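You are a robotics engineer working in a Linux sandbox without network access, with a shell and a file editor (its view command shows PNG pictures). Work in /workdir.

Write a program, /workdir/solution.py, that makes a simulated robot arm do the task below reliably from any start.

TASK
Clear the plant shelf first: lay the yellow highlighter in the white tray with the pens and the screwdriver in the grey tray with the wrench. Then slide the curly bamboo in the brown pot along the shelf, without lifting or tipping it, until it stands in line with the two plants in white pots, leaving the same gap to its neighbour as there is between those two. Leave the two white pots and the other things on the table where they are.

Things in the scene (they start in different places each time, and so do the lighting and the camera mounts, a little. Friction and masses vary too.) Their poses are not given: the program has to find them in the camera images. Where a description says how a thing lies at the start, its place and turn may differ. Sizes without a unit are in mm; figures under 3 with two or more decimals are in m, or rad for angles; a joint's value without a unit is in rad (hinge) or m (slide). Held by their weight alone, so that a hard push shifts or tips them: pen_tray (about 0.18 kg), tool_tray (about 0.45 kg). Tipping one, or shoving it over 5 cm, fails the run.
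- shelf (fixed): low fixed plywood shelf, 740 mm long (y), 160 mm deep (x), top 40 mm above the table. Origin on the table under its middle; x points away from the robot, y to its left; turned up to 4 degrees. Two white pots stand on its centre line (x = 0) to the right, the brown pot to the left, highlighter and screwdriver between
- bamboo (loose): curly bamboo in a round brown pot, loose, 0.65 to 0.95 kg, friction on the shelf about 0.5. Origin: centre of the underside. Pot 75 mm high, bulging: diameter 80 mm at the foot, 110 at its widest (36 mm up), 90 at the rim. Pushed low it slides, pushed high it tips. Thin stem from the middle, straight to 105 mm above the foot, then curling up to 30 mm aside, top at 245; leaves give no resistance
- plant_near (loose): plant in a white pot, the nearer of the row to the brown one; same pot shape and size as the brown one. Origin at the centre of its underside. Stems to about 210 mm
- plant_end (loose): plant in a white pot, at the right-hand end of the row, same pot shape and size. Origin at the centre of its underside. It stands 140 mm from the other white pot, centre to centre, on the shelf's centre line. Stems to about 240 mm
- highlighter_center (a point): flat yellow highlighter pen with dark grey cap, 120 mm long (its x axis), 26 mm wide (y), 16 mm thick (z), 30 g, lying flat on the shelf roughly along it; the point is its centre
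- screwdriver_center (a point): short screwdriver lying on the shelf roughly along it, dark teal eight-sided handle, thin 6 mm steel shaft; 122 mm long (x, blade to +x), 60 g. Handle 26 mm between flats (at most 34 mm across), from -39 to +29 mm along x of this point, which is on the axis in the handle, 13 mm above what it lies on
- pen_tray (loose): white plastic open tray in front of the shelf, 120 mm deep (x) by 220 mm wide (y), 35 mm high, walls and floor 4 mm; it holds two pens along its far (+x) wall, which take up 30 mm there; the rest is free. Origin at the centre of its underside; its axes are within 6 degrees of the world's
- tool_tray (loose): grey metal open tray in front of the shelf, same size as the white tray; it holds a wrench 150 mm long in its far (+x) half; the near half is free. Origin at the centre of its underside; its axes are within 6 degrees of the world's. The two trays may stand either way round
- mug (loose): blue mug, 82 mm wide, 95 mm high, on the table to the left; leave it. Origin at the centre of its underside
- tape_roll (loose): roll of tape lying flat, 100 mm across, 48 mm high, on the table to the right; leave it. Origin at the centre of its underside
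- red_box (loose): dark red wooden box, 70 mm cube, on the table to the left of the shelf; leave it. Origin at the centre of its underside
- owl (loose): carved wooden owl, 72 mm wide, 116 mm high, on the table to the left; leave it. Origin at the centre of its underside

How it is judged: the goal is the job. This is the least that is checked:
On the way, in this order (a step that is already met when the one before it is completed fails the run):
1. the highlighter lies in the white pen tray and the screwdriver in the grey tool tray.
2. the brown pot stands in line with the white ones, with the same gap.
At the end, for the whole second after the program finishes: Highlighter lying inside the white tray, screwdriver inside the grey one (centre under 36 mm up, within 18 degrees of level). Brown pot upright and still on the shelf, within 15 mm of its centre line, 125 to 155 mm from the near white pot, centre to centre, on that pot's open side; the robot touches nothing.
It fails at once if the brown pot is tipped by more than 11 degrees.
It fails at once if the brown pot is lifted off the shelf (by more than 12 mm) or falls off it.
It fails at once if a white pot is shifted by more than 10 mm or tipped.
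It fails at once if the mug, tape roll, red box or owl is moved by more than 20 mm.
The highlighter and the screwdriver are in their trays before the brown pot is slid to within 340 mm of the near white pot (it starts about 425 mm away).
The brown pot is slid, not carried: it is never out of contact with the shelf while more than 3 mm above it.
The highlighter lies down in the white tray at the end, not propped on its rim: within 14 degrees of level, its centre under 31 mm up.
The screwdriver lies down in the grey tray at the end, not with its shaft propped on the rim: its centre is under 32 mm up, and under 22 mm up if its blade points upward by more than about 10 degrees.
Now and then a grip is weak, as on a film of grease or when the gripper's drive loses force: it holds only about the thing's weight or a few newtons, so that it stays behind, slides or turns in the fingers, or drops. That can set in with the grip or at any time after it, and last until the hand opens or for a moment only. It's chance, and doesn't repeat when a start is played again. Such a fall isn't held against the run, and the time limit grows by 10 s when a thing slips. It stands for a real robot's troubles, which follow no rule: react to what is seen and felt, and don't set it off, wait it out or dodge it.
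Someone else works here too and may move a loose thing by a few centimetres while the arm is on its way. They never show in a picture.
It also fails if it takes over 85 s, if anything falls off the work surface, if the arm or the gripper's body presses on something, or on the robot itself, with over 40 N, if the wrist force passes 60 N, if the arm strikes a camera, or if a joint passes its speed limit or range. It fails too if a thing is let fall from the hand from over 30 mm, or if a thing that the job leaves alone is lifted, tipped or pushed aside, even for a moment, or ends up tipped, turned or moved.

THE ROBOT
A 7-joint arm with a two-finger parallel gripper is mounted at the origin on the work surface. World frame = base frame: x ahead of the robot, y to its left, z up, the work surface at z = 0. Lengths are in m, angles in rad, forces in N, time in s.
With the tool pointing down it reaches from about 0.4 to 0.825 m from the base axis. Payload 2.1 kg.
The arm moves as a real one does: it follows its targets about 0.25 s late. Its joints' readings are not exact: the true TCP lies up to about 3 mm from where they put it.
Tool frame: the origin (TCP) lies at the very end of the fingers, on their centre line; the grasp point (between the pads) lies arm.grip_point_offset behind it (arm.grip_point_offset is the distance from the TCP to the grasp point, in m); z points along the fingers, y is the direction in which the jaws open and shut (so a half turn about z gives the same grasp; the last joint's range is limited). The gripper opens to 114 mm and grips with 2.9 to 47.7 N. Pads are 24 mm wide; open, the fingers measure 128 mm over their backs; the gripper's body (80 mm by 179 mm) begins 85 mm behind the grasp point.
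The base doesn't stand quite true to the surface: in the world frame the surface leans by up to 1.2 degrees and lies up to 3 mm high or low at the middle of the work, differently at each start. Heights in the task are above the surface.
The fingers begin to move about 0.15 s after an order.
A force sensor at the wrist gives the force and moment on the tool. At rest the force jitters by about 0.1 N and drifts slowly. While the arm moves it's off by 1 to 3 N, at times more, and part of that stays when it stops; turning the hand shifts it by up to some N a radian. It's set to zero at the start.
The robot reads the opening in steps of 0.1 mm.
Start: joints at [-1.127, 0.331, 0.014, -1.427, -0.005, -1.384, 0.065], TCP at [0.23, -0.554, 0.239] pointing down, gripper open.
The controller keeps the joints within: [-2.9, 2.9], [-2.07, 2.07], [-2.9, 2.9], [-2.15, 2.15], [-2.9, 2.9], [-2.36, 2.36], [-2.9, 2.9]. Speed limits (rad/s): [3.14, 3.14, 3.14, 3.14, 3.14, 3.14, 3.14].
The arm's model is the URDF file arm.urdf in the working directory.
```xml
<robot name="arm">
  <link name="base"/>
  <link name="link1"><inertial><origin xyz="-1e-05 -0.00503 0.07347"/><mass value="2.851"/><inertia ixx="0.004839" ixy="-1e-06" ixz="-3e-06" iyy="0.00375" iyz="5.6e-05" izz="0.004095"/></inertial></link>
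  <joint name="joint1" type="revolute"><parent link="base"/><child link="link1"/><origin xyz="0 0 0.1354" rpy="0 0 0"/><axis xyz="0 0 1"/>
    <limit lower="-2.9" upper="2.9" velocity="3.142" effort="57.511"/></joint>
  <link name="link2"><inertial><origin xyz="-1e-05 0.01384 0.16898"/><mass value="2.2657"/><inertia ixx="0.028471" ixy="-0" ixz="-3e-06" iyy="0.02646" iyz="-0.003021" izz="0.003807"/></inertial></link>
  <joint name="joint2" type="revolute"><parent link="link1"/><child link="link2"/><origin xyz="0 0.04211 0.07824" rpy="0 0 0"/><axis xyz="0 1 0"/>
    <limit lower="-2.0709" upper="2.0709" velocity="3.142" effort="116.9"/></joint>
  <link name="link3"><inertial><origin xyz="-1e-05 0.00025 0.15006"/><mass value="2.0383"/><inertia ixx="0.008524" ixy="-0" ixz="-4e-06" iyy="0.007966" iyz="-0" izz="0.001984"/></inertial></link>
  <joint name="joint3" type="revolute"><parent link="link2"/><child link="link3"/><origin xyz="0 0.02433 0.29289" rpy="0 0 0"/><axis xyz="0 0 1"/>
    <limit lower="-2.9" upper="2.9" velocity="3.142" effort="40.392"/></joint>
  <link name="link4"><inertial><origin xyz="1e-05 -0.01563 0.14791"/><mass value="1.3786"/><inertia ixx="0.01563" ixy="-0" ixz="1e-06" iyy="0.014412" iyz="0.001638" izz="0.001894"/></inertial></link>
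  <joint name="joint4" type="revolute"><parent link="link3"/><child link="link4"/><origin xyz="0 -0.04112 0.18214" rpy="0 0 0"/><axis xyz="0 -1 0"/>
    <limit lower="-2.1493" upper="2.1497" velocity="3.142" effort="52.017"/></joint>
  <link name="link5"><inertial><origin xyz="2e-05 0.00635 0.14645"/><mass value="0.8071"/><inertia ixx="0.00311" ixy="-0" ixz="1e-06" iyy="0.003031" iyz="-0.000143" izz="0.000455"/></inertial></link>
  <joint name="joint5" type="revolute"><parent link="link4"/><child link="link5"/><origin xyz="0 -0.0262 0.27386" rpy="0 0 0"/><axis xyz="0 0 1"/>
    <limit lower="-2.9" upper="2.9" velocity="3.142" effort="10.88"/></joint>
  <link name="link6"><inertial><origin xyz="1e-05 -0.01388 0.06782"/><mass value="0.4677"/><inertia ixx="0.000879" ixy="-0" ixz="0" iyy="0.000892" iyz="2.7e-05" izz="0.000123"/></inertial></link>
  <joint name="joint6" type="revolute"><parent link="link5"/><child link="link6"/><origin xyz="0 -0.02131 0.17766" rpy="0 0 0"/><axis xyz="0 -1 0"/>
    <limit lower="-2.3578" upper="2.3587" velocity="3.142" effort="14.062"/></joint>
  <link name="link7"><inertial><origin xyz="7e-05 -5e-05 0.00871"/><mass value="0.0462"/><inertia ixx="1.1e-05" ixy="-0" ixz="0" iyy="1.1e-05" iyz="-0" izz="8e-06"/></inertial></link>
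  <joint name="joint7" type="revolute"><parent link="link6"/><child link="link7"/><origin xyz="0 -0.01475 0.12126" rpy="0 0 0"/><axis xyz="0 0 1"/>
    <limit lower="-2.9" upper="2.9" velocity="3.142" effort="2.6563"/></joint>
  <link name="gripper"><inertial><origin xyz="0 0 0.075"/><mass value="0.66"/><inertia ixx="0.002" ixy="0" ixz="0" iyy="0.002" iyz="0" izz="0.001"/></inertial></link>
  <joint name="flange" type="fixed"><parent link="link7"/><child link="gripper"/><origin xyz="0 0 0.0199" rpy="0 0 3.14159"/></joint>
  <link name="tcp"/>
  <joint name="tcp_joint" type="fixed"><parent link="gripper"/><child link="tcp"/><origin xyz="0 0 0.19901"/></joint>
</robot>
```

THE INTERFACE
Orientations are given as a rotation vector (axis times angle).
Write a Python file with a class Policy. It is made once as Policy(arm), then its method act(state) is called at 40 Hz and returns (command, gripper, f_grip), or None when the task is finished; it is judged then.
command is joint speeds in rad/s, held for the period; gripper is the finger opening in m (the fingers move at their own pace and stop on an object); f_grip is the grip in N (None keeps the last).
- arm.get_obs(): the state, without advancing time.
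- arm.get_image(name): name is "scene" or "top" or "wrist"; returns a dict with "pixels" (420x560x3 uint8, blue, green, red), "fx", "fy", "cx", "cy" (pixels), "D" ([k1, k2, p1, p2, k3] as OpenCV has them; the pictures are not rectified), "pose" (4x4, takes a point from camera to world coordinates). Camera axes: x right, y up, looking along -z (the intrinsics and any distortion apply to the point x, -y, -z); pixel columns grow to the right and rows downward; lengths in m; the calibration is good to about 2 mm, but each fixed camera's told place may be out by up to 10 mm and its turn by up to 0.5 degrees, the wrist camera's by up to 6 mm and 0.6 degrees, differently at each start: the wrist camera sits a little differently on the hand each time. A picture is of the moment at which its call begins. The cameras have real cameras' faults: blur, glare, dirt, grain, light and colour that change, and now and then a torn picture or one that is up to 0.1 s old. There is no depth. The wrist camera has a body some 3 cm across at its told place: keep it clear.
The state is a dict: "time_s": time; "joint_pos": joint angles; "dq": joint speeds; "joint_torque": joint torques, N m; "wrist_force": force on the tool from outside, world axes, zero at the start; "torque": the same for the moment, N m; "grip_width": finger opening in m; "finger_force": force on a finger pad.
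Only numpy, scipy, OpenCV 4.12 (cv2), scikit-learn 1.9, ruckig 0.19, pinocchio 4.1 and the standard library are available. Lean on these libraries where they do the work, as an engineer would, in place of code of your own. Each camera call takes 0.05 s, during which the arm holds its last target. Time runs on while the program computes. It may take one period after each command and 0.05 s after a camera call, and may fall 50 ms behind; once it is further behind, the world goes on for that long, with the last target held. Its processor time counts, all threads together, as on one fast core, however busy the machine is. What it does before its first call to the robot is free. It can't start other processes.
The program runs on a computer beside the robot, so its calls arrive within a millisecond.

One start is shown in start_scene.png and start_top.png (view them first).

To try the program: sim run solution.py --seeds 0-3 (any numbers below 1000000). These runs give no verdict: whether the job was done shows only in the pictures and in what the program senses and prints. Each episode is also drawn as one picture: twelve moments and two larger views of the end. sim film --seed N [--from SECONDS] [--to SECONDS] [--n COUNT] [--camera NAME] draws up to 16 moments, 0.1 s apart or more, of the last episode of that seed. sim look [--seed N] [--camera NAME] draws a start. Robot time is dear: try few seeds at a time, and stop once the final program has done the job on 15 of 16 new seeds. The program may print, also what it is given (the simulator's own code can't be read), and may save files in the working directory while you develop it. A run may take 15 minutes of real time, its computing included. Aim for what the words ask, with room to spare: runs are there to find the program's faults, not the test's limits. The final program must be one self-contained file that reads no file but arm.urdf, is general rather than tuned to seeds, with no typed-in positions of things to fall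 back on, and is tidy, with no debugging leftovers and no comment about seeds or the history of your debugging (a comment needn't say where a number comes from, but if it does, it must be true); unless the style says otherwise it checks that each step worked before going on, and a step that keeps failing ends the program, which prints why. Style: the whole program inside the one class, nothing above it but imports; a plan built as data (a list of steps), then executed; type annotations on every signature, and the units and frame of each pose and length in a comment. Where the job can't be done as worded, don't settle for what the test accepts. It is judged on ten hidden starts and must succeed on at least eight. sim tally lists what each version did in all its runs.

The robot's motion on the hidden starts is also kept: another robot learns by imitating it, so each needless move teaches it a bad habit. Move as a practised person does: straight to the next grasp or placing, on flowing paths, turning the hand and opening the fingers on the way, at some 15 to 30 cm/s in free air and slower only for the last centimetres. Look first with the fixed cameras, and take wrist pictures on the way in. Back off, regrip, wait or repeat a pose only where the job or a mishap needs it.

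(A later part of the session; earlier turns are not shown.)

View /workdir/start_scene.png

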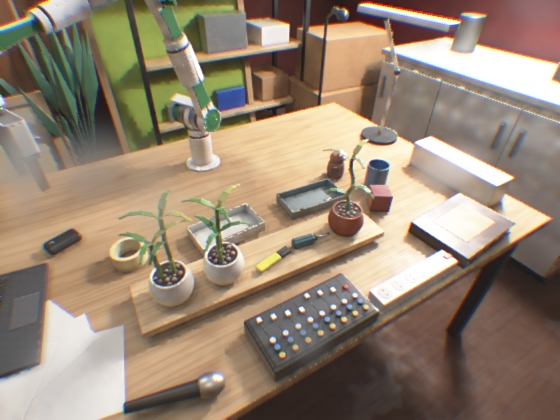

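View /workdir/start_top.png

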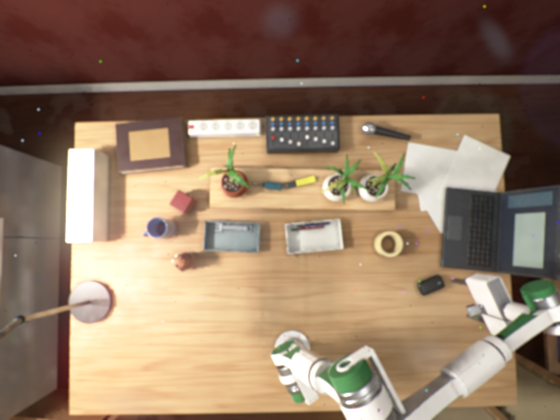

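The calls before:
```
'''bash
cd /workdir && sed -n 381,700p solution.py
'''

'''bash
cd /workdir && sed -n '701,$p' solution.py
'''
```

```text
        return found if lead >= 0 else other

    def track(self, name: str, view: View) -> None:
        """Refines a thing's pose from the wrist; a jump counts only once a second picture bears it out."""
        found = self.locate(view, name, self.poses[name], 0.057)
        least_seen, least_score = (0.7, self.MIN_SCORE) if name in self.TRAY_OF else (0.45, 1.3 * self.MIN_SCORE)
        if found.seen < least_seen or found.score < least_score:
            return
        earlier = (self.poses[name], self.glimpses.get(name, self.poses[name]))
        self.glimpses[name] = found.pose
        if min(np.hypot(*(found.pose - pose)[:2]) for pose in earlier) < 0.007:
            self.poses[name], self.sighted[name] = self.orient(view, name, found).pose, self.state["time_s"]
        else:
            self.next_look -= self.LOOK_EVERY / 2

    def spot_bamboo(self, cameras: Sequence[str], reach: float, frames: int = 1) -> bool:
        """Updates the bamboo's pose from the first of these fixed cameras that shows it within `reach` (m)."""
        for camera in cameras:
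            shift = self.top_to_scene if camera == "top" else 0.0
            guess = self.poses["bamboo"][:2] - self.from_scene(np.zeros(2)) - shift
            found = self.locate(self.look(camera, frames), "bamboo", np.r_[guess, self.SHELF_TOP, 0, 0], reach)
            if found.score > self.MIN_SCORE:
                self.scene_xy["bamboo"] = xy = found.pose[:2] + shift
                self.poses["bamboo"][:3] = *self.from_scene(xy), self.table(xy) + self.SHELF_TOP
                return True
        return False

    def held_area(self, item: str, view: View) -> np.ndarray:
        """Where the held item's colour shows in a wrist picture, at every fourth pixel."""
        small = cv2.blur(view.pixels, (4, 4))[::4, ::4].astype(np.float32)
        tint = self.log_colours(view, small) @ np.float32(self.parts[item][0].tint)
        tint[:, np.abs(4 * np.arange(tint.shape[1]) - view.matrix[0, 2]) > 100] = np.nan
        around, own = np.nanpercentile(tint, [30, 97])
        return tint > around + self.OWN_COLOUR[item] * (own - around)

    def modelled_area(self, view: View, slide: float, pitch: float) -> np.ndarray:
        """What `held_area` would be if the item had slid (m) and swung (rad) so."""
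        hold, hand = self.hold, self.hand_pose(view.tcp)
        axes = pin.rpy.rpyToMatrix(0.0, pitch, hand[3] + hold.facing * np.pi / 2)
        points = (self.parts[hold.item][0].points + [hold.facing * slide, 0, 0]) @ axes.T + hand[:3] + [0, 0, hold.rise]
        rays = (points - view.eye) @ view.axes.T @ view.matrix.T
        area = np.zeros(hold.area.shape, np.uint8)
        cv2.fillConvexPoly(area, cv2.convexHull(np.int32((rays[:, :2] / rays[:, 2:] + hold.offset) / 4 + 0.5)), 1)
        return (area & view.pixels[::4, ::4, 3]) > 0

    def track_in_hand(self, view: View) -> None:
        """Measures how far the held item has slid and swung, if it looks different from when it was gripped."""
        hold, area = self.hold, self.held_area(self.hold.item, view)

        def overlap(other: np.ndarray) -> float:
            return np.count_nonzero(area & other) / max(np.count_nonzero(area | other), 1)

        sighting = hold.gripped
        unchanged = max(overlap(hold.area), overlap(self.modelled_area(view, *hold.gripped)))
        if unchanged < 0.8:
            best, *shifted = max((overlap(self.modelled_area(view, slide, pitch)), slide, pitch) for slide, pitch
                                 in product(np.linspace(-0.024, 0.024, 9), np.linspace(-1.5, 1.5, 15)))
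            if best < 0.65:
                return  # a leaf is in the way
            if best > unchanged + 0.1:
                sighting = tuple(shifted)
        hold.sightings.append(sighting)
        hold.slide, hold.pitch = np.median(hold.sightings[-3:], axis=0)

    def take_hold(self, item: str, lean: float, rise: float) -> None:
        """Notes how a freshly gripped item looks between the fingers; `lean` and `rise` as in Hold."""
        view = self.look("wrist")
        facing = np.sign(np.sin(self.poses[item][3] - self.planned()[3]))
        gripped = ((self.poses[item] - self.planned())[:2] @ self.heading(self.planned()[3] + np.pi / 2),
                   self.poses[item][4])
        self.hold = self.Hold(item, lean, facing, rise, self.held_area(item, view), gripped,
                              pitch=gripped[1], sightings=[gripped] * 2)
        seen, modelled = np.argwhere(self.hold.area), np.argwhere(self.modelled_area(view, *gripped))
        if 0.7 * len(modelled) < len(seen) < 1.3 * len(modelled):
            self.hold.offset = np.clip(4 * (seen.mean(axis=0) - modelled.mean(axis=0))[::-1], -20, 20)
            # The jaws centre the item, so its sideways offset is the camera's own.
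            self.camera_shift -= self.hold.offset[0] / view.matrix[0, 0] * np.linalg.norm(view.tcp[:3, 3] - view.eye)
            self.hold.offset[0] = 0.0

    def find_stray(self, item: str, view: View) -> bool:
        """Looks for an item at any yaw: flat on the shelf, flat below it, or propped across an edge."""
        here, fits = view.tcp[:2, 3], []
        for floor in (self.TRAY_WALL / 2, self.SHELF_TOP):
            guess = np.r_[here, self.table(here) + floor + self.AXIS_HEIGHT[item], 0, 0]
            rough = self.match(view, item, self.turned(guess, np.arange(24) * np.pi / 12), (0.18, 0.18), 0.004)
            self.blade_evidence = 0.0
            flat = self.orient(view, item, self.locate(view, item, rough.pose, 0.009))
            beyond_edge = self.off_shelf(flat.pose[:2]) * (1 if floor == self.SHELF_TOP else -1)
            if beyond_edge < 0.008:
                fits.append(flat)
            ray = (flat.pose[:3] - view.eye) / (flat.pose[2] - view.eye[2])
            guesses = [flat.pose + np.r_[(self.table(here) + height - flat.pose[2]) * ray, 0, pitch]
                       for height, pitch in product((0.030, 0.022, 0.038, 0.046), np.linspace(-0.5, 0.5, 5))]
            propped = self.match(view, item, guesses, (0.009, 0.009), 0.001)
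            if self.spans_edge(item, propped.pose):
                propped.score -= 0.02
                fits.append(propped)
        best = max(fits, key=lambda fit: fit.score, default=None)
        if best is None or best.score < self.MIN_SCORE or best.seen < 0.6:
            return False
        self.poses[item], self.sighted[item] = best.pose, self.state["time_s"]
        return True

    # ---------------------------------------------------------------- geometry

    @staticmethod
    def heading(angle: float) -> np.ndarray:
        return np.array([np.cos(angle), np.sin(angle)])

    def forward(self, joints: np.ndarray) -> np.ndarray:
        """4x4, tool to world."""
        pin.framesForwardKinematics(self.model, self.data, np.asarray(joints))
        return self.data.oMf[self.tcp_id].homogeneous.copy()

    @staticmethod
    def hand_axes(hand: np.ndarray) -> np.ndarray:
        """3x3, tool to world."""
        return pin.rpy.rpyToMatrix(-hand[4], 0.0, hand[3]) @ np.array([[0, -1, 0], [-1, 0, 0], [0, 0, -1]])

    @staticmethod
    def hand_pose(tcp: np.ndarray) -> np.ndarray:
        return np.r_[tcp[:3, 3], np.arctan2(-tcp[1, 1], -tcp[0, 1]), np.arctan2(tcp[2, 0], -tcp[2, 2])]

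    def actual(self) -> np.ndarray:
        """The hand pose by the joint readings."""
        return self.hand_pose(self.forward(self.state["joint_pos"]))

    def planned(self) -> np.ndarray:
        """The hand pose last ordered, which the arm follows late."""
        return np.array(self.path.current_position)

    def table(self, xy: np.ndarray) -> float:
        """World height of the table at a world point."""
        return float(self.plane @ np.r_[1, xy[:2] - np.mean(self.WORK_AREA, axis=1)])

    def note_touch(self, hand: np.ndarray) -> None:
        """Refits the table's plane to one more touch of the shelf, unless a finger met something else."""
        point = hand[:3] - [0, 0, self.SHELF_TOP + self.PAD_HALF * abs(np.sin(hand[4]))]
        if abs(point[2] - self.table(point)) > (0.005 if self.touches else 0.010):
            return
        self.touches.append(point)
        felt = np.array(self.touches)
        rows = np.c_[np.ones(len(felt)), felt[:, :2] - np.mean(self.WORK_AREA, axis=1)] / 0.0005
        self.plane = np.linalg.solve(rows.T @ rows + np.diag(np.array([0.004, 0.012, 0.012]) ** -2),
                                     rows.T @ felt[:, 2] / 0.0005)

    def in_tray(self, tray: str, points: np.ndarray) -> np.ndarray:
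        """World x and y points in a tray's frame."""
        pose = self.poses[tray]
        return (points - pose[:2]) @ np.column_stack([self.heading(pose[3]), self.heading(pose[3] + np.pi / 2)])

    def from_scene(self, xy: np.ndarray) -> np.ndarray:
        """World x and y of a point on the shelf, from where the scene camera has it."""
        return xy + np.median(list(self.scene_errors.values()), axis=0)

    def off_shelf(self, points: np.ndarray) -> np.ndarray:
        """Distance of world x and y points from the shelf's nearer long edge; negative over the shelf."""
        near = self.scene_xy["plant_near"]
        along = (near - self.scene_xy["plant_end"]) / self.POT_SPACING
        return np.abs((points - self.from_scene(near)) @ [along[1], -along[0]]) - self.SHELF_DEPTH / 2

    def off_tray(self, tray: str, points: np.ndarray) -> np.ndarray:
        """Distance of world x and y points from the middle of a tray's walls; negative inside."""
        return (np.abs(self.in_tray(tray, points)) - (self.TRAY_SIZE[:2] - self.TRAY_WALL) / 2).max(axis=-1)

    def axis_points(self, item: str, pose: np.ndarray) -> np.ndarray:
        """World x and y of points along an item, from end to end."""
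        return pose[:2] + np.outer(np.linspace(*self.ENDS[item], 7), self.heading(pose[3])) * np.cos(pose[4])

    def spans_edge(self, item: str, pose: np.ndarray) -> bool:
        """Whether an item at this pose reaches over a tray's wall or the shelf's edge."""
        axis = self.axis_points(item, pose)
        edges = [self.off_shelf(axis), *(self.off_tray(tray, axis) for tray in self.TRAY_OF.values())]
        return any(off.min() < 0.002 and off.max() > -0.002 for off in edges)

    def is_stowed(self, item: str) -> bool:
        """Whether an item lies on its tray's free floor, inside the walls from end to end."""
        tray, pose = self.TRAY_OF[item], self.poses[item]
        inside = self.off_tray(tray, self.axis_points(item, pose)).max() < 0
        return bool(inside and abs(pose[4]) < 0.2 and self.in_tray(tray, pose[:2])[0] < self.FREE_UP_TO[tray])

    def clearance(self, hand: np.ndarray) -> float:
        """Least level distance from the hand and its camera to the pots and their stems."""
        # m, tool frame
        body = list(product((-0.04, 0.04), (-0.09, -0.045, 0, 0.045, 0.09), (-0.096, -0.19)))
        fingers = list(product((-self.PAD_HALF, self.PAD_HALF), (-0.04, 0.04), (0,)))
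        camera = list(product((0.093,), (-0.007, 0.023), (-0.178,)))
        points = np.array(body + fingers + camera) @ self.hand_axes(hand).T + hand[:3]
        height = points[:, 2] - self.SHELF_TOP
        girth = np.select([height < 0.085, height < 0.265], [self.POT_RADIUS, 0.038], -1.0)
        return min((np.linalg.norm(points[:, :2] - self.poses[pot][:2], axis=1) - girth).min() for pot in self.POTS)

    def detour(self, goal: np.ndarray) -> np.ndarray | None:
        """A hand pose in front of the shelf to pass through, if the straight way brushes a plant."""
        start = self.planned()
        margin = min(0.025, self.clearance(start), self.clearance(goal)) - 0.005

        def is_clear(a: np.ndarray, b: np.ndarray) -> bool:
            return all(self.clearance(hand) > margin for hand in np.linspace(a, b, 14))

        if is_clear(start, goal):
            return None
        via = max(start, goal, key=lambda hand: hand[0]).copy()
        via[2] = max((start[2] + goal[2]) / 2, self.CARRY + 0.02)
        for _ in range(8):
            via[0] -= 0.03
            if is_clear(start, via) and is_clear(via, goal):
                break
        return via

    def finger_room(self, centre: np.ndarray, yaw: float) -> tuple[float, list[float]]:
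        """The least clearance (m) of fingers coming down around a world x and y, and each one's best gap (m)."""
        gaps, across, back = np.linspace(0.016, self.OPEN / 2, 10), self.heading(yaw), self.heading(yaw + np.pi / 2)
        rooms = []
        for side in (1, -1):
            corners = [side * thick * across + wide * back
                       for thick, wide in product((0, 0.008), (-self.PAD_HALF, self.PAD_HALF))]
            tips = centre + side * gaps[:, None, None] * across + np.array(corners)
            walls = [np.sign(self.off_tray(tray, centre)) * self.off_tray(tray, tips) - self.TRAY_WALL / 2
                     for tray in self.TRAY_OF.values()]
            if self.off_shelf(centre) > 0:
                walls.append(self.off_shelf(tips))
            rooms.append(np.minimum(np.min(walls, axis=(0, 2)), gaps - self.ITEM_WIDTH / 2))
        return min(room.max() for room in rooms), [gaps[room.argmax()] for room in rooms]

    def grasp(self, item: str) -> tuple[np.ndarray, float, float]:
        """A hand pose with the fingertips beside an item's underside, the opening (m) and their clearance (m)."""
        pose = self.poses[item]
        least_yaw = max(-np.pi / 2, np.arctan2(pose[1], pose[0]) - 1.2)  # keeps the last joint in range
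        yaw = least_yaw + (pose[3] - np.pi / 2 - least_yaw) % np.pi
        places = [(*self.finger_room(pose[:2] + shift * self.heading(pose[3]), yaw), shift)
                  for shift in ((0, -0.012, 0.012, -0.024) if item in self.strayed else (0,))]
        room, gaps, shift = max(places, key=lambda place: min(place[0], 1.5 * self.TIGHT))
        xy = pose[:2] + shift * self.heading(pose[3]) + self.heading(yaw) * (gaps[0] - gaps[1]) / 2
        hand = np.r_[xy, pose[2] - shift * np.sin(pose[4]) - self.AXIS_HEIGHT[item], yaw, 0]
        options = [hand + [0, 0, self.PAD_HALF * abs(np.sin(lean)), 0, lean]
                   for lean in sorted(np.linspace(-0.35, 0.35, 15), key=abs)]
        return max(options, key=lambda option: min(self.clearance(option), 0.022)), sum(gaps), room

    def laying(self, pitch: float) -> np.ndarray:
        """The hand pose that has the held item, at this pitch, with its low end down on the tray's floor."""
        hold = self.hold
        tray = self.poses[self.TRAY_OF[hold.item]]
        ends = np.array(self.ENDS[hold.item]) + hold.facing * hold.slide  # m from the TCP, item's x
        low_end = ends[1] if pitch > 0 else ends[0]
        along = hold.facing * (low_end * (1 - np.cos(pitch)) - ends.mean())
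        xy = (tray[:2] + self.LAY_AT[self.TRAY_OF[hold.item]] * self.heading(tray[3])
              + along * self.heading(tray[3] + np.pi / 2))
        z = self.table(xy) + self.TRAY_WALL + self.AXIS_HEIGHT[hold.item] - hold.rise + low_end * np.sin(pitch)
        return np.r_[xy, z, tray[3], hold.lean]

    def pushing(self, xy: np.ndarray, yaw: float) -> np.ndarray:
        """The hand pose of the push, with the TCP at a world x and y."""
        return np.r_[xy, self.table(xy) + self.SHELF_TOP + self.PUSH_HEIGHT, yaw, self.PUSH_LEAN]

    def row_place(self) -> np.ndarray:
        """Where the bamboo belongs: world x and y as the scene camera has them."""
        return 2 * self.scene_xy["plant_near"] - self.scene_xy["plant_end"]

    # ------------------------------------------------------------------ motion

    def tick(self, goal: np.ndarray, speed: float, sink: float | None = None, lead: int = 0) -> Command:
        """Advances the path toward a hand pose and returns the order for this period.

        With `sink` (m/s) the height goes at its own pace. `lead` runs the path that many periods
        ahead, to bridge the pause of a camera call.
        """
        way = np.abs(goal[:3] - self.planned()[:3]) * [1, 1, sink is None]
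        limits = speed * np.maximum(way / (np.linalg.norm(way) + 1e-9), 0.35)
        self.path.max_velocity = [*limits[:2], sink or limits[2], 1.2, 0.8]
        self.path.synchronization = ruckig.Synchronization.No if sink else ruckig.Synchronization.Time
        self.path.target_position = list(goal)
        horizon = self.state["time_s"] + (1 + lead) * self.PERIOD
        self.clock = max(self.clock, horizon - 2 * self.PERIOD)
        while self.clock < horizon - self.PERIOD / 2:
            try:
                self.generator.update(self.path, self.path_out)
                self.path_out.pass_to_input(self.path)
            except ruckig.RuckigError:  # it cannot time a way of all but no length
                self.halt(self.planned())
            self.clock += self.PERIOD
        return self.steer(self.planned())

    def steer(self, hand: np.ndarray) -> Command:
        """Joint speeds toward a hand pose. Where the elbow runs out of range, the hand rolls a little."""
        joints, axes = self.joints.copy(), self.hand_axes(hand)
        weights = np.array([1, 1, 1, 0.1, 0.02, 0.1])  # position first, the turn about world y last
        for _ in range(2):
            tcp = self.forward(joints)
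            error = np.r_[hand[:3] - tcp[:3, 3], pin.log3(axes @ tcp[:3, :3].T)]
            jacobian = pin.computeFrameJacobian(self.model, self.data, joints, self.tcp_id, pin.LOCAL_WORLD_ALIGNED)
            joints += lsq_linear(np.vstack([weights[:, None] * jacobian, 0.1 * np.eye(7)[2]]),
                                 np.r_[weights * error, -0.001 * joints[2]],  # the upper arm stays untwisted
                                 (-self.JOINT_RANGE - joints, self.JOINT_RANGE - joints), "bvls").x
        speeds = (joints - self.joints) / self.PERIOD
        speeds /= max(1.0, np.abs(speeds).max() / self.JOINT_SPEED)
        self.joints += speeds * self.PERIOD
        return speeds, self.opening, self.grip

    def halt(self, hand: np.ndarray) -> None:
        """Restarts the path, at rest, from a hand pose."""
        self.path.current_position = list(hand)
        self.path.current_velocity = self.path.current_acceleration = [0.0] * 5

    def unloaded(self) -> float:
        """The upward force (N, world z) that the wrist has lately read while touching nothing."""
        return float(np.percentile([past["wrist_force"][2] for past in self.history], 30))

    def check_hand(self) -> None:
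        if np.linalg.norm(self.state["wrist_force"]) > self.BUMP_FORCE:
            self.halt(self.actual())
            raise self.Mishap("the hand ran into something")
        if not self.hold:
            return
        width = self.state["grip_width"]
        if width < self.history[-2]["grip_width"] - 0.0015 and self.planned()[2] < self.actual()[2] - 0.015:
            self.halt(self.actual())  # the fingers are closing up: do not come down on what they dropped
        if width < 0.003:
            item, self.hold = self.hold.item, None
            self.poses[item][:2] = self.forward(self.history[-8]["joint_pos"])[:2, 3]
```

```text
            self.lost.add(item)
            raise self.Mishap(f"the {item} slipped out of the fingers")

    def advance(self, goal: np.ndarray, speed: float, watch: Callable[[], None] | None = None,
                sink: float | None = None) -> Motion:
        """One guarded period toward a hand pose, then a call of `watch` if a picture is due."""
        self.check_hand()
        due = watch is not None and self.state["time_s"] + self.PERIOD >= self.next_look
        yield self.tick(goal, speed, sink, lead=int(due))
        if due:
            watch()

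    def move(self, goal: Callable[[], np.ndarray], speed: float, within: float = 0.0005,
             watch: Callable[[], None] | None = None) -> Motion:
        """Heads for a hand pose that `watch` may revise, and hands over `within` (m) short of it."""
        while np.linalg.norm(((target := goal()) - self.planned()) * [1, 1, 1, 0.1, 0.1]) > within:
            yield from self.advance(target, speed, watch)

    def wait(self, done: Callable[[], bool], limit: float) -> Motion:
        """Keeps the target until `done`, for at most `limit` seconds."""
        deadline, target = self.state["time_s"] + limit, self.planned()
        while not done() and self.state["time_s"] < deadline:
            yield self.tick(target, self.TOUCH_SPEED)

    def arrive(self, within: float = 0.0015) -> Motion:
        yield from self.wait(lambda: np.linalg.norm((self.actual() - self.planned())[:3]) < within, 0.8)

    def skirt_plants(self, goal: np.ndarray, watch: Callable[[], None] | None = None) -> Motion:
        via = self.detour(goal)
        if via is not None:
            yield from self.move(lambda: via, self.FREE_SPEED, 0.055, watch)

    def withdraw(self, height: float, within: float) -> Motion:
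        """Draws the hand back along its fingers to `height` (m) above the table."""
        goal = self.planned()
        fingers = self.hand_axes(goal)[:, 2]
        goal[:3] += fingers / fingers[2] * max(self.table(goal) + height - goal[2], 0)
        deadline = self.state["time_s"] + 0.6
        while np.linalg.norm(self.state["wrist_force"]) > self.BUMP_FORCE / 2 and self.state["time_s"] < deadline:
            yield self.tick(goal, self.FREE_SPEED)  # unguarded while getting off what it pressed on
        yield from self.move(lambda: goal, self.FREE_SPEED, within)

    def approach(self, name: str, contact: Callable[[], np.ndarray], slow_zone: float,
                 watch: Callable[[], None]) -> Motion:
        """Swoops to `slow_zone` (m) above a contact pose, sinking only while over a thing that is in sight."""
        def hover() -> np.ndarray:
            return contact() + [0, 0, self.HOVER, 0, 0]

        def funnel() -> np.ndarray:
            goal, unseen = contact(), self.state["time_s"] - self.sighted.get(name, 0.0)
            if min(unseen, self.state["time_s"] - arrival) > 1.5:
                raise self.Mishap(f"the {name} is not where it was")
            miss = np.linalg.norm((goal - self.planned()) * [1, 1, 0, 0.06, 0]) + (unseen > 0.8)
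            goal[2] += np.clip(slow_zone + 3 * (miss - 0.008), slow_zone, self.HOVER)
            return goal

        def watch_when_near() -> None:
            if np.hypot(*(self.actual() - self.poses[name])[:2]) < 0.22:
                watch()
            else:
                self.next_look = self.state["time_s"] + self.LOOK_EVERY

        yield from self.skirt_plants(hover(), watch_when_near)
        yield from self.move(hover, self.FREE_SPEED, 0.05, watch_when_near)
        arrival = self.state["time_s"]
        while self.planned()[2] > contact()[2] + slow_zone + 0.004:
            yield from self.advance(funnel(), self.FREE_SPEED, watch, self.DESCENT_SPEED)
        error = self.poses[name][:2] - self.scene_xy[name]
        if name not in self.strayed and np.hypot(*(error - self.scene_errors["top"])) < 0.022:  # else it was moved
            self.scene_errors.setdefault(name, error)

    def touch(self, contact: np.ndarray, ease: float) -> Generator[Command, None, bool]:
        """Sinks to a little below a hand pose, or until it feels something and eases off `ease` (m); says if so."""
        bottom, heights = contact[2] - 0.013, [self.actual()[2]]
        goal, deadline = np.r_[contact[:2], bottom - 0.008, contact[3:]], self.state["time_s"] + 4.0
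        while heights[-1] > bottom and self.state["time_s"] < deadline:
            yield from self.advance(goal, self.DESCENT_SPEED, sink=self.TOUCH_SPEED)
            heights.append(self.actual()[2])
            rise = self.state["wrist_force"][2] - self.unloaded()
            stalled = heights[-2] - heights[-1] < 0.6 * self.TOUCH_SPEED * self.PERIOD
            if rise > self.TOUCH_FORCE * (1 if stalled else 3):
                self.halt(np.r_[goal[:2], heights[-1] + ease, goal[3:]])
                return True
        self.halt(np.r_[goal[:2], heights[-1], goal[3:]])
        return False

    # ------------------------------------------------------------------- steps

    def survey(self) -> Motion:
        views = [self.look("scene", 3), self.look("top", 3)]
        self.find_pots(views)
        self.find_items(views)
        self.find_trays(views)
        self.align_cameras(views[0])
        yield self.tick(self.planned(), self.FREE_SPEED)

    def look_from(self, hand: np.ndarray, item: str) -> Generator[Command, None, bool]:
        """Goes to a hand pose and looks for a stray item, and at the trays; says whether it was found."""
        yield from self.skirt_plants(hand)
        yield from self.move(lambda: hand, self.FREE_SPEED)
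        yield from self.arrive(0.004)
        view = self.look("wrist")
        for tray in self.TRAY_OF.values():
            self.track(tray, view)
        return self.find_stray(item, view)

    def search(self, item: str) -> Motion:
        """Finds an item that got away: from just above where it was lost, if need be from higher up."""
        self.opening = self.WIDE
        self.strayed.add(item)
        yield from self.withdraw(self.CARRY, 0.04)
        last, tray = self.poses[item][:2], self.poses[self.TRAY_OF[item]][:2]
        stations = [np.r_[last, self.CARRY, self.planned()[3:]]]
        stations += [np.r_[last + shift * (tray - last) / np.hypot(*(tray - last)), self.LOOKOUT, 0, 0]
                     for shift in (0, 0.12, -0.06)]
        for station in stations:
            if (yield from self.look_from(station, item)):
                # Walls hide and mislead from the side, so anything below the shelf is judged from above it.
                above = self.grasp(item)[0]
                above[2] = self.table(above) + self.CARRY - 0.02
                if self.off_shelf(above[:2]) < -0.015 or (yield from self.look_from(above, item)):
                    self.lost.discard(item)
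                    return
        raise self.Mishap(f"the {item} is nowhere in sight")

    def draw_clear(self, item: str) -> Motion:
        """Draws an item away from a wall under the shut fingertips, to make room for a finger."""
        hand, _, room = self.grasp(item)
        centre, across = self.poses[item][:2], self.heading(hand[3])

        def gain(way: float) -> float:
            """Room for the fingers after a pull (m, across the item) that stays on this side of every wall."""
            stages = [self.poses[item] + np.r_[part * way * across, 0, 0, 0] for part in np.linspace(0.1, 1, 10)]
            if any(self.spans_edge(item, pose) for pose in stages):
                return -np.inf
            return min(self.finger_room(stages[-1][:2], hand[3])[0], 0.012) - 0.01 * abs(way)

        pull = max(np.linspace(-0.03, 0.03, 15), key=gain)
        if gain(pull) < room + 0.002:
            return
        top = hand + np.r_[centre + np.sign(pull) * 0.002 * across - hand[:2], 2 * self.AXIS_HEIGHT[item], 0, 0]
        self.opening = 0.0
        self.lost.add(item)
        yield from self.move(lambda: np.r_[top[:2], self.planned()[2], top[3:]], self.FREE_SPEED, 0.002)
        yield from self.wait(lambda: self.state["grip_width"] < 0.03, 1.0)
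        yield from self.move(lambda: np.r_[top[:2], self.table(top) + self.SHELF_TOP + 0.006, top[3:]],
                             self.DESCENT_SPEED, 0.004)
        unloaded = self.unloaded()
        if (yield from self.touch(top, -0.001)):
            goal = self.planned() + np.r_[1.4 * pull * across, 0, 0, 0]
            deadline = self.state["time_s"] + 2.5
            while np.hypot(*(goal - self.actual())[:2]) > 0.003 and self.state["time_s"] < deadline:
                press = self.state["wrist_force"][2] - unloaded
                goal[2] += 0.001 * (press - np.clip(press, *self.DRAW_FORCE)) * self.PERIOD  # m/s per N
                yield from self.advance(goal, 1.5 * self.TOUCH_SPEED, sink=self.TOUCH_SPEED)
        yield from self.search(item)

    def pick(self, item: str) -> Motion:
        if item in self.lost:
            yield from self.search(item)
            if not self.is_stowed(item) and self.grasp(item)[2] < self.TIGHT:
                yield from self.draw_clear(item)
        if self.hold or self.is_stowed(item):
            return
        hand, self.opening, room = self.grasp(item)
        self.lost.add(item)  # until it is in the fingers
        if room < 0 and self.poses[item][4] == 0:
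            raise self.Mishap(f"there is no room for a finger beside the {item}")

        def watch() -> None:
            nonlocal hand
            self.track(item, self.look("wrist"))
            hand, self.opening, _ = self.grasp(item)

        def is_gripped() -> bool:
            """Among walls the width must be exact, as a little more means that a wall is pinched too."""
            width = self.state["grip_width"]
            widths = (self.ITEM_WIDTH, 2 * self.AXIS_HEIGHT[item])
            return (width > self.history[-2]["grip_width"] - 0.0005
                    and min(abs(width - own) for own in widths) < (0.0022 if among_walls else 0.006))

        among_walls = self.off_shelf(hand[:2]) > -0.015 and item in self.strayed
        slow_zone = max(self.SLOW_ZONE, among_walls * (self.table(hand) + self.SHELF_TOP + 0.004 - hand[2]))
        yield from self.approach(item, lambda: hand.copy(), slow_zone, watch)
        felt = yield from self.touch(hand, self.EASE_OFF)
        if self.actual()[2] > hand[2] + 0.018:
            raise self.Mishap(f"a finger landed on something beside the {item}")
        level = self.poses[item][2]  # m, world height of its centre
        if felt and item not in self.strayed:
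            level = self.actual()[2] - self.PAD_HALF * abs(np.sin(hand[4])) + self.AXIS_HEIGHT[item]
            self.note_touch(self.actual())
        opened, self.opening, self.grip = self.opening, 0.0, self.GRIP
        yield from self.wait(is_gripped, 1.0)
        if not is_gripped():
            width, self.opening = self.state["grip_width"], opened
            yield from self.wait(lambda: self.state["grip_width"] > min(width + 0.008, opened - 0.001), 0.6)
            raise self.Mishap(f"the fingers closed to {width * 1000:.0f} mm, which is not the {item}'s width")
        self.lost.discard(item)
        self.take_hold(item, hand[4], level - self.actual()[2])

    def lay(self, item: str) -> Motion:
        if not self.hold:
            return
        tray = self.TRAY_OF[item]
        yield from self.withdraw(self.CARRY, 0.04)

        def contact() -> np.ndarray:
            return self.laying(self.hold.pitch if abs(self.hold.pitch) > self.SWUNG else 0.0)

        def watch() -> None:
            view = self.look("wrist")
            self.track(tray, view)
            self.track_in_hand(view)

        yield from self.approach(tray, contact, self.SLOW_ZONE, watch)
        if abs(self.hold.pitch) > self.SWUNG:
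            # Stand the low end on the floor and let the item swing level between slack pads.
            yield from self.move(contact, 2 * self.TOUCH_SPEED)
            self.grip = self.LIGHT_GRIP
            for pitch in np.linspace(self.hold.pitch, 0, 6)[1:-1]:
                yield from self.move(lambda: self.laying(pitch), 2 * self.TOUCH_SPEED, 0.005)
        flat = self.laying(0.0)
        yield from self.touch(flat, self.EASE_OFF)
        if self.actual()[2] > flat[2] + self.SLOW_ZONE:  # an end met the floor first: the item has swung unseen
            self.grip = self.LIGHT_GRIP
            yield from self.wait(lambda: False, 0.3)
            yield from self.touch(flat, self.EASE_OFF)
        if self.actual()[2] > flat[2] + 0.018:
            self.grip = self.GRIP
            raise self.Mishap(f"the {item} did not get down into the {tray}")
        hold, self.hold = self.hold, None
        xy = flat[:2] + hold.slide * self.heading(flat[3] + np.pi / 2)
        self.poses[item] = np.r_[xy, self.actual()[2] + hold.rise, flat[3] + hold.facing * np.pi / 2, 0]
        self.lost.add(item)  # until it is seen in the tray
        width = self.state["grip_width"]
        self.opening = max(width, 0.026) + 0.014
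        yield from self.wait(lambda: self.state["grip_width"] > width + 0.005, 0.8)
        yield from self.withdraw(self.CARRY, 0.035)
        self.opening = self.OPEN
        view = self.look("wrist")
        found = self.orient(view, item, self.locate(view, item, self.poses[item], 0.03))
        self.poses[item] = found.pose
        if found.score < self.MIN_SCORE or not self.is_stowed(item):
            raise self.Mishap(f"the {item} is not seen lying in the {tray}")
        self.lost.discard(item)

    def slide(self) -> Motion:
        """Pushes the pot low down, cradled between the open fingertips, with the hand leaning off the stem."""
        # m, from the pot's centre back to the TCP when both fingertips touch it
        seat = np.sqrt(self.POT_RADIUS ** 2 - self.OPEN ** 2 / 4) + self.PAD_HALF * np.cos(self.PUSH_LEAN)

        def way_left() -> np.ndarray:
            return self.from_scene(self.row_place()) - self.poses["bamboo"][:2]

        def behind(gap: float, lift: float = 0.0) -> np.ndarray:
            """The hand pose `gap` (m) short of the pot and `lift` (m) above the height of the push."""
            yaw = np.arctan2(way_left()[0], -way_left()[1])
            if abs(yaw) > 0.9:
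                raise self.Mishap("the bamboo is beside or past its place, where a push cannot bring it back")
            pose = self.pushing(self.poses["bamboo"][:2] + (seat + gap) * self.heading(yaw + np.pi / 2), yaw)
            return pose + [0, 0, lift, 0, 0]

        def watch() -> None:
            near = np.hypot(*(self.actual() - behind(0.0))[:2]) < 0.14
            if near:
                self.track("bamboo", self.look("wrist"))
            if self.state["time_s"] - self.sighted.get("bamboo", 0.0) > 0.5:
                self.spot_bamboo(("scene",) if near else ("scene", "top"), 0.06)

        self.opening, self.grip = self.OPEN, self.GRIP
        yield from self.withdraw(self.CARRY, 0.04)
        self.spot_bamboo(("scene", "top"), 0.06)
        if np.hypot(*way_left()) > self.POT_TOLERANCE:
            yield from self.skirt_plants(behind(0.035, 0.04), watch)
            yield from self.move(lambda: behind(0.035, 0.04), self.FREE_SPEED, 0.035, watch)
            yield from self.move(lambda: behind(0.018), self.DESCENT_SPEED, 0.008, watch)
            nudge = behind(-min(0.015, np.hypot(*way_left())))
            yield from self.move(lambda: nudge, self.PUSH_SPEED / 2, 0.008)
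            yield from self.push(nudge, seat)
            yield from self.withdraw(self.CARRY, 0.0005)
            yield from self.arrive(0.015)
        if not self.spot_bamboo(("scene", "top"), 0.06, frames=3):
            raise self.Mishap("the fixed cameras do not show the bamboo")
        if np.hypot(*way_left()) > self.POT_TOLERANCE:
            raise self.Mishap(f"the bamboo stands {np.hypot(*way_left()) * 1000:.0f} mm from its place")
        print(f"The bamboo stands {np.hypot(*way_left()) * 1000:.1f} mm from its place.")

    def push(self, start: np.ndarray, seat: float) -> Motion:
        """Pushes from a hand pose until the scene camera shows the pot, `seat` (m) ahead of the TCP, in its place."""
        back = seat * self.heading(start[3] + np.pi / 2)
        offsets = [self.from_scene(back)]  # m, world x and y: the TCP less the scene camera's pot

        def finish() -> np.ndarray:
            return self.pushing(self.row_place() + np.median(offsets[-5:], axis=0), start[3])

        def watch() -> None:
            tcp = self.actual()[:2]
            self.poses["bamboo"][:2] = tcp - back
            if self.spot_bamboo(("scene",), 0.036) and np.hypot(*(tcp - start[:2])) > 0.02:
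                offsets.append(tcp - self.scene_xy["bamboo"])
            if np.hypot(*(np.median(offsets[-5:], axis=0) - offsets[0])) > 0.025:
                raise self.Mishap("the bamboo is not between the fingertips")

        yield from self.move(finish, self.PUSH_SPEED, 0.025, watch)
        deadline = self.state["time_s"] + 1.5
        while np.hypot(*(finish() - self.actual())[:2]) > 0.003 and self.state["time_s"] < deadline:
            yield from self.advance(finish(), self.PUSH_SPEED / 2, watch)

    # -------------------------------------------------------------------- plan

    def plan(self) -> list[Step]:
        """The item nearer to the hand is cleared first, and the pot is slid last."""
        steps = []
        for item in sorted(self.TRAY_OF, key=lambda name: np.hypot(*(self.poses[name] - self.actual())[:2])):
            steps += [self.Step(f"pick up the {item}", self.pick, (item,)),
                      self.Step(f"lay the {item} in the {self.TRAY_OF[item]}", self.lay, (item,), back=1)]
        return steps + [self.Step("slide the bamboo into the row", self.slide)]

    def run(self, steps: Sequence[Step]) -> Generator[Command, None, bool]:
        """Carries out the steps, each of which checks its own outcome; says whether all of them worked."""
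        failures, index = [0] * len(steps), 0
        while index < len(steps):
            step = steps[index]
            try:
                yield from step.action(*step.args)
                index += 1
            except self.Mishap as mishap:
                failures[index] += 1
                print(f"{self.state['time_s']:.1f} s: could not {step.name}: {mishap}.")
                if failures[index] >= self.TRIES:
                    print(f"Giving up after {self.TRIES} tries to {step.name}.")
                    return False
                index -= step.back
        return True

    def execute(self) -> Motion:
        # The controller's first target is the stated start; the readings are a few mrad off that.
        if np.abs(self.state["joint_pos"] - self.joints).max() > 0.015:
            self.joints = np.array(self.state["joint_pos"])
        self.halt(self.hand_pose(self.forward(self.joints)))
        if (yield from self.run([self.Step("survey the table", self.survey)])) and (yield from self.run(self.plan())):
            print("The shelf is cleared and the bamboo is in line.")
```

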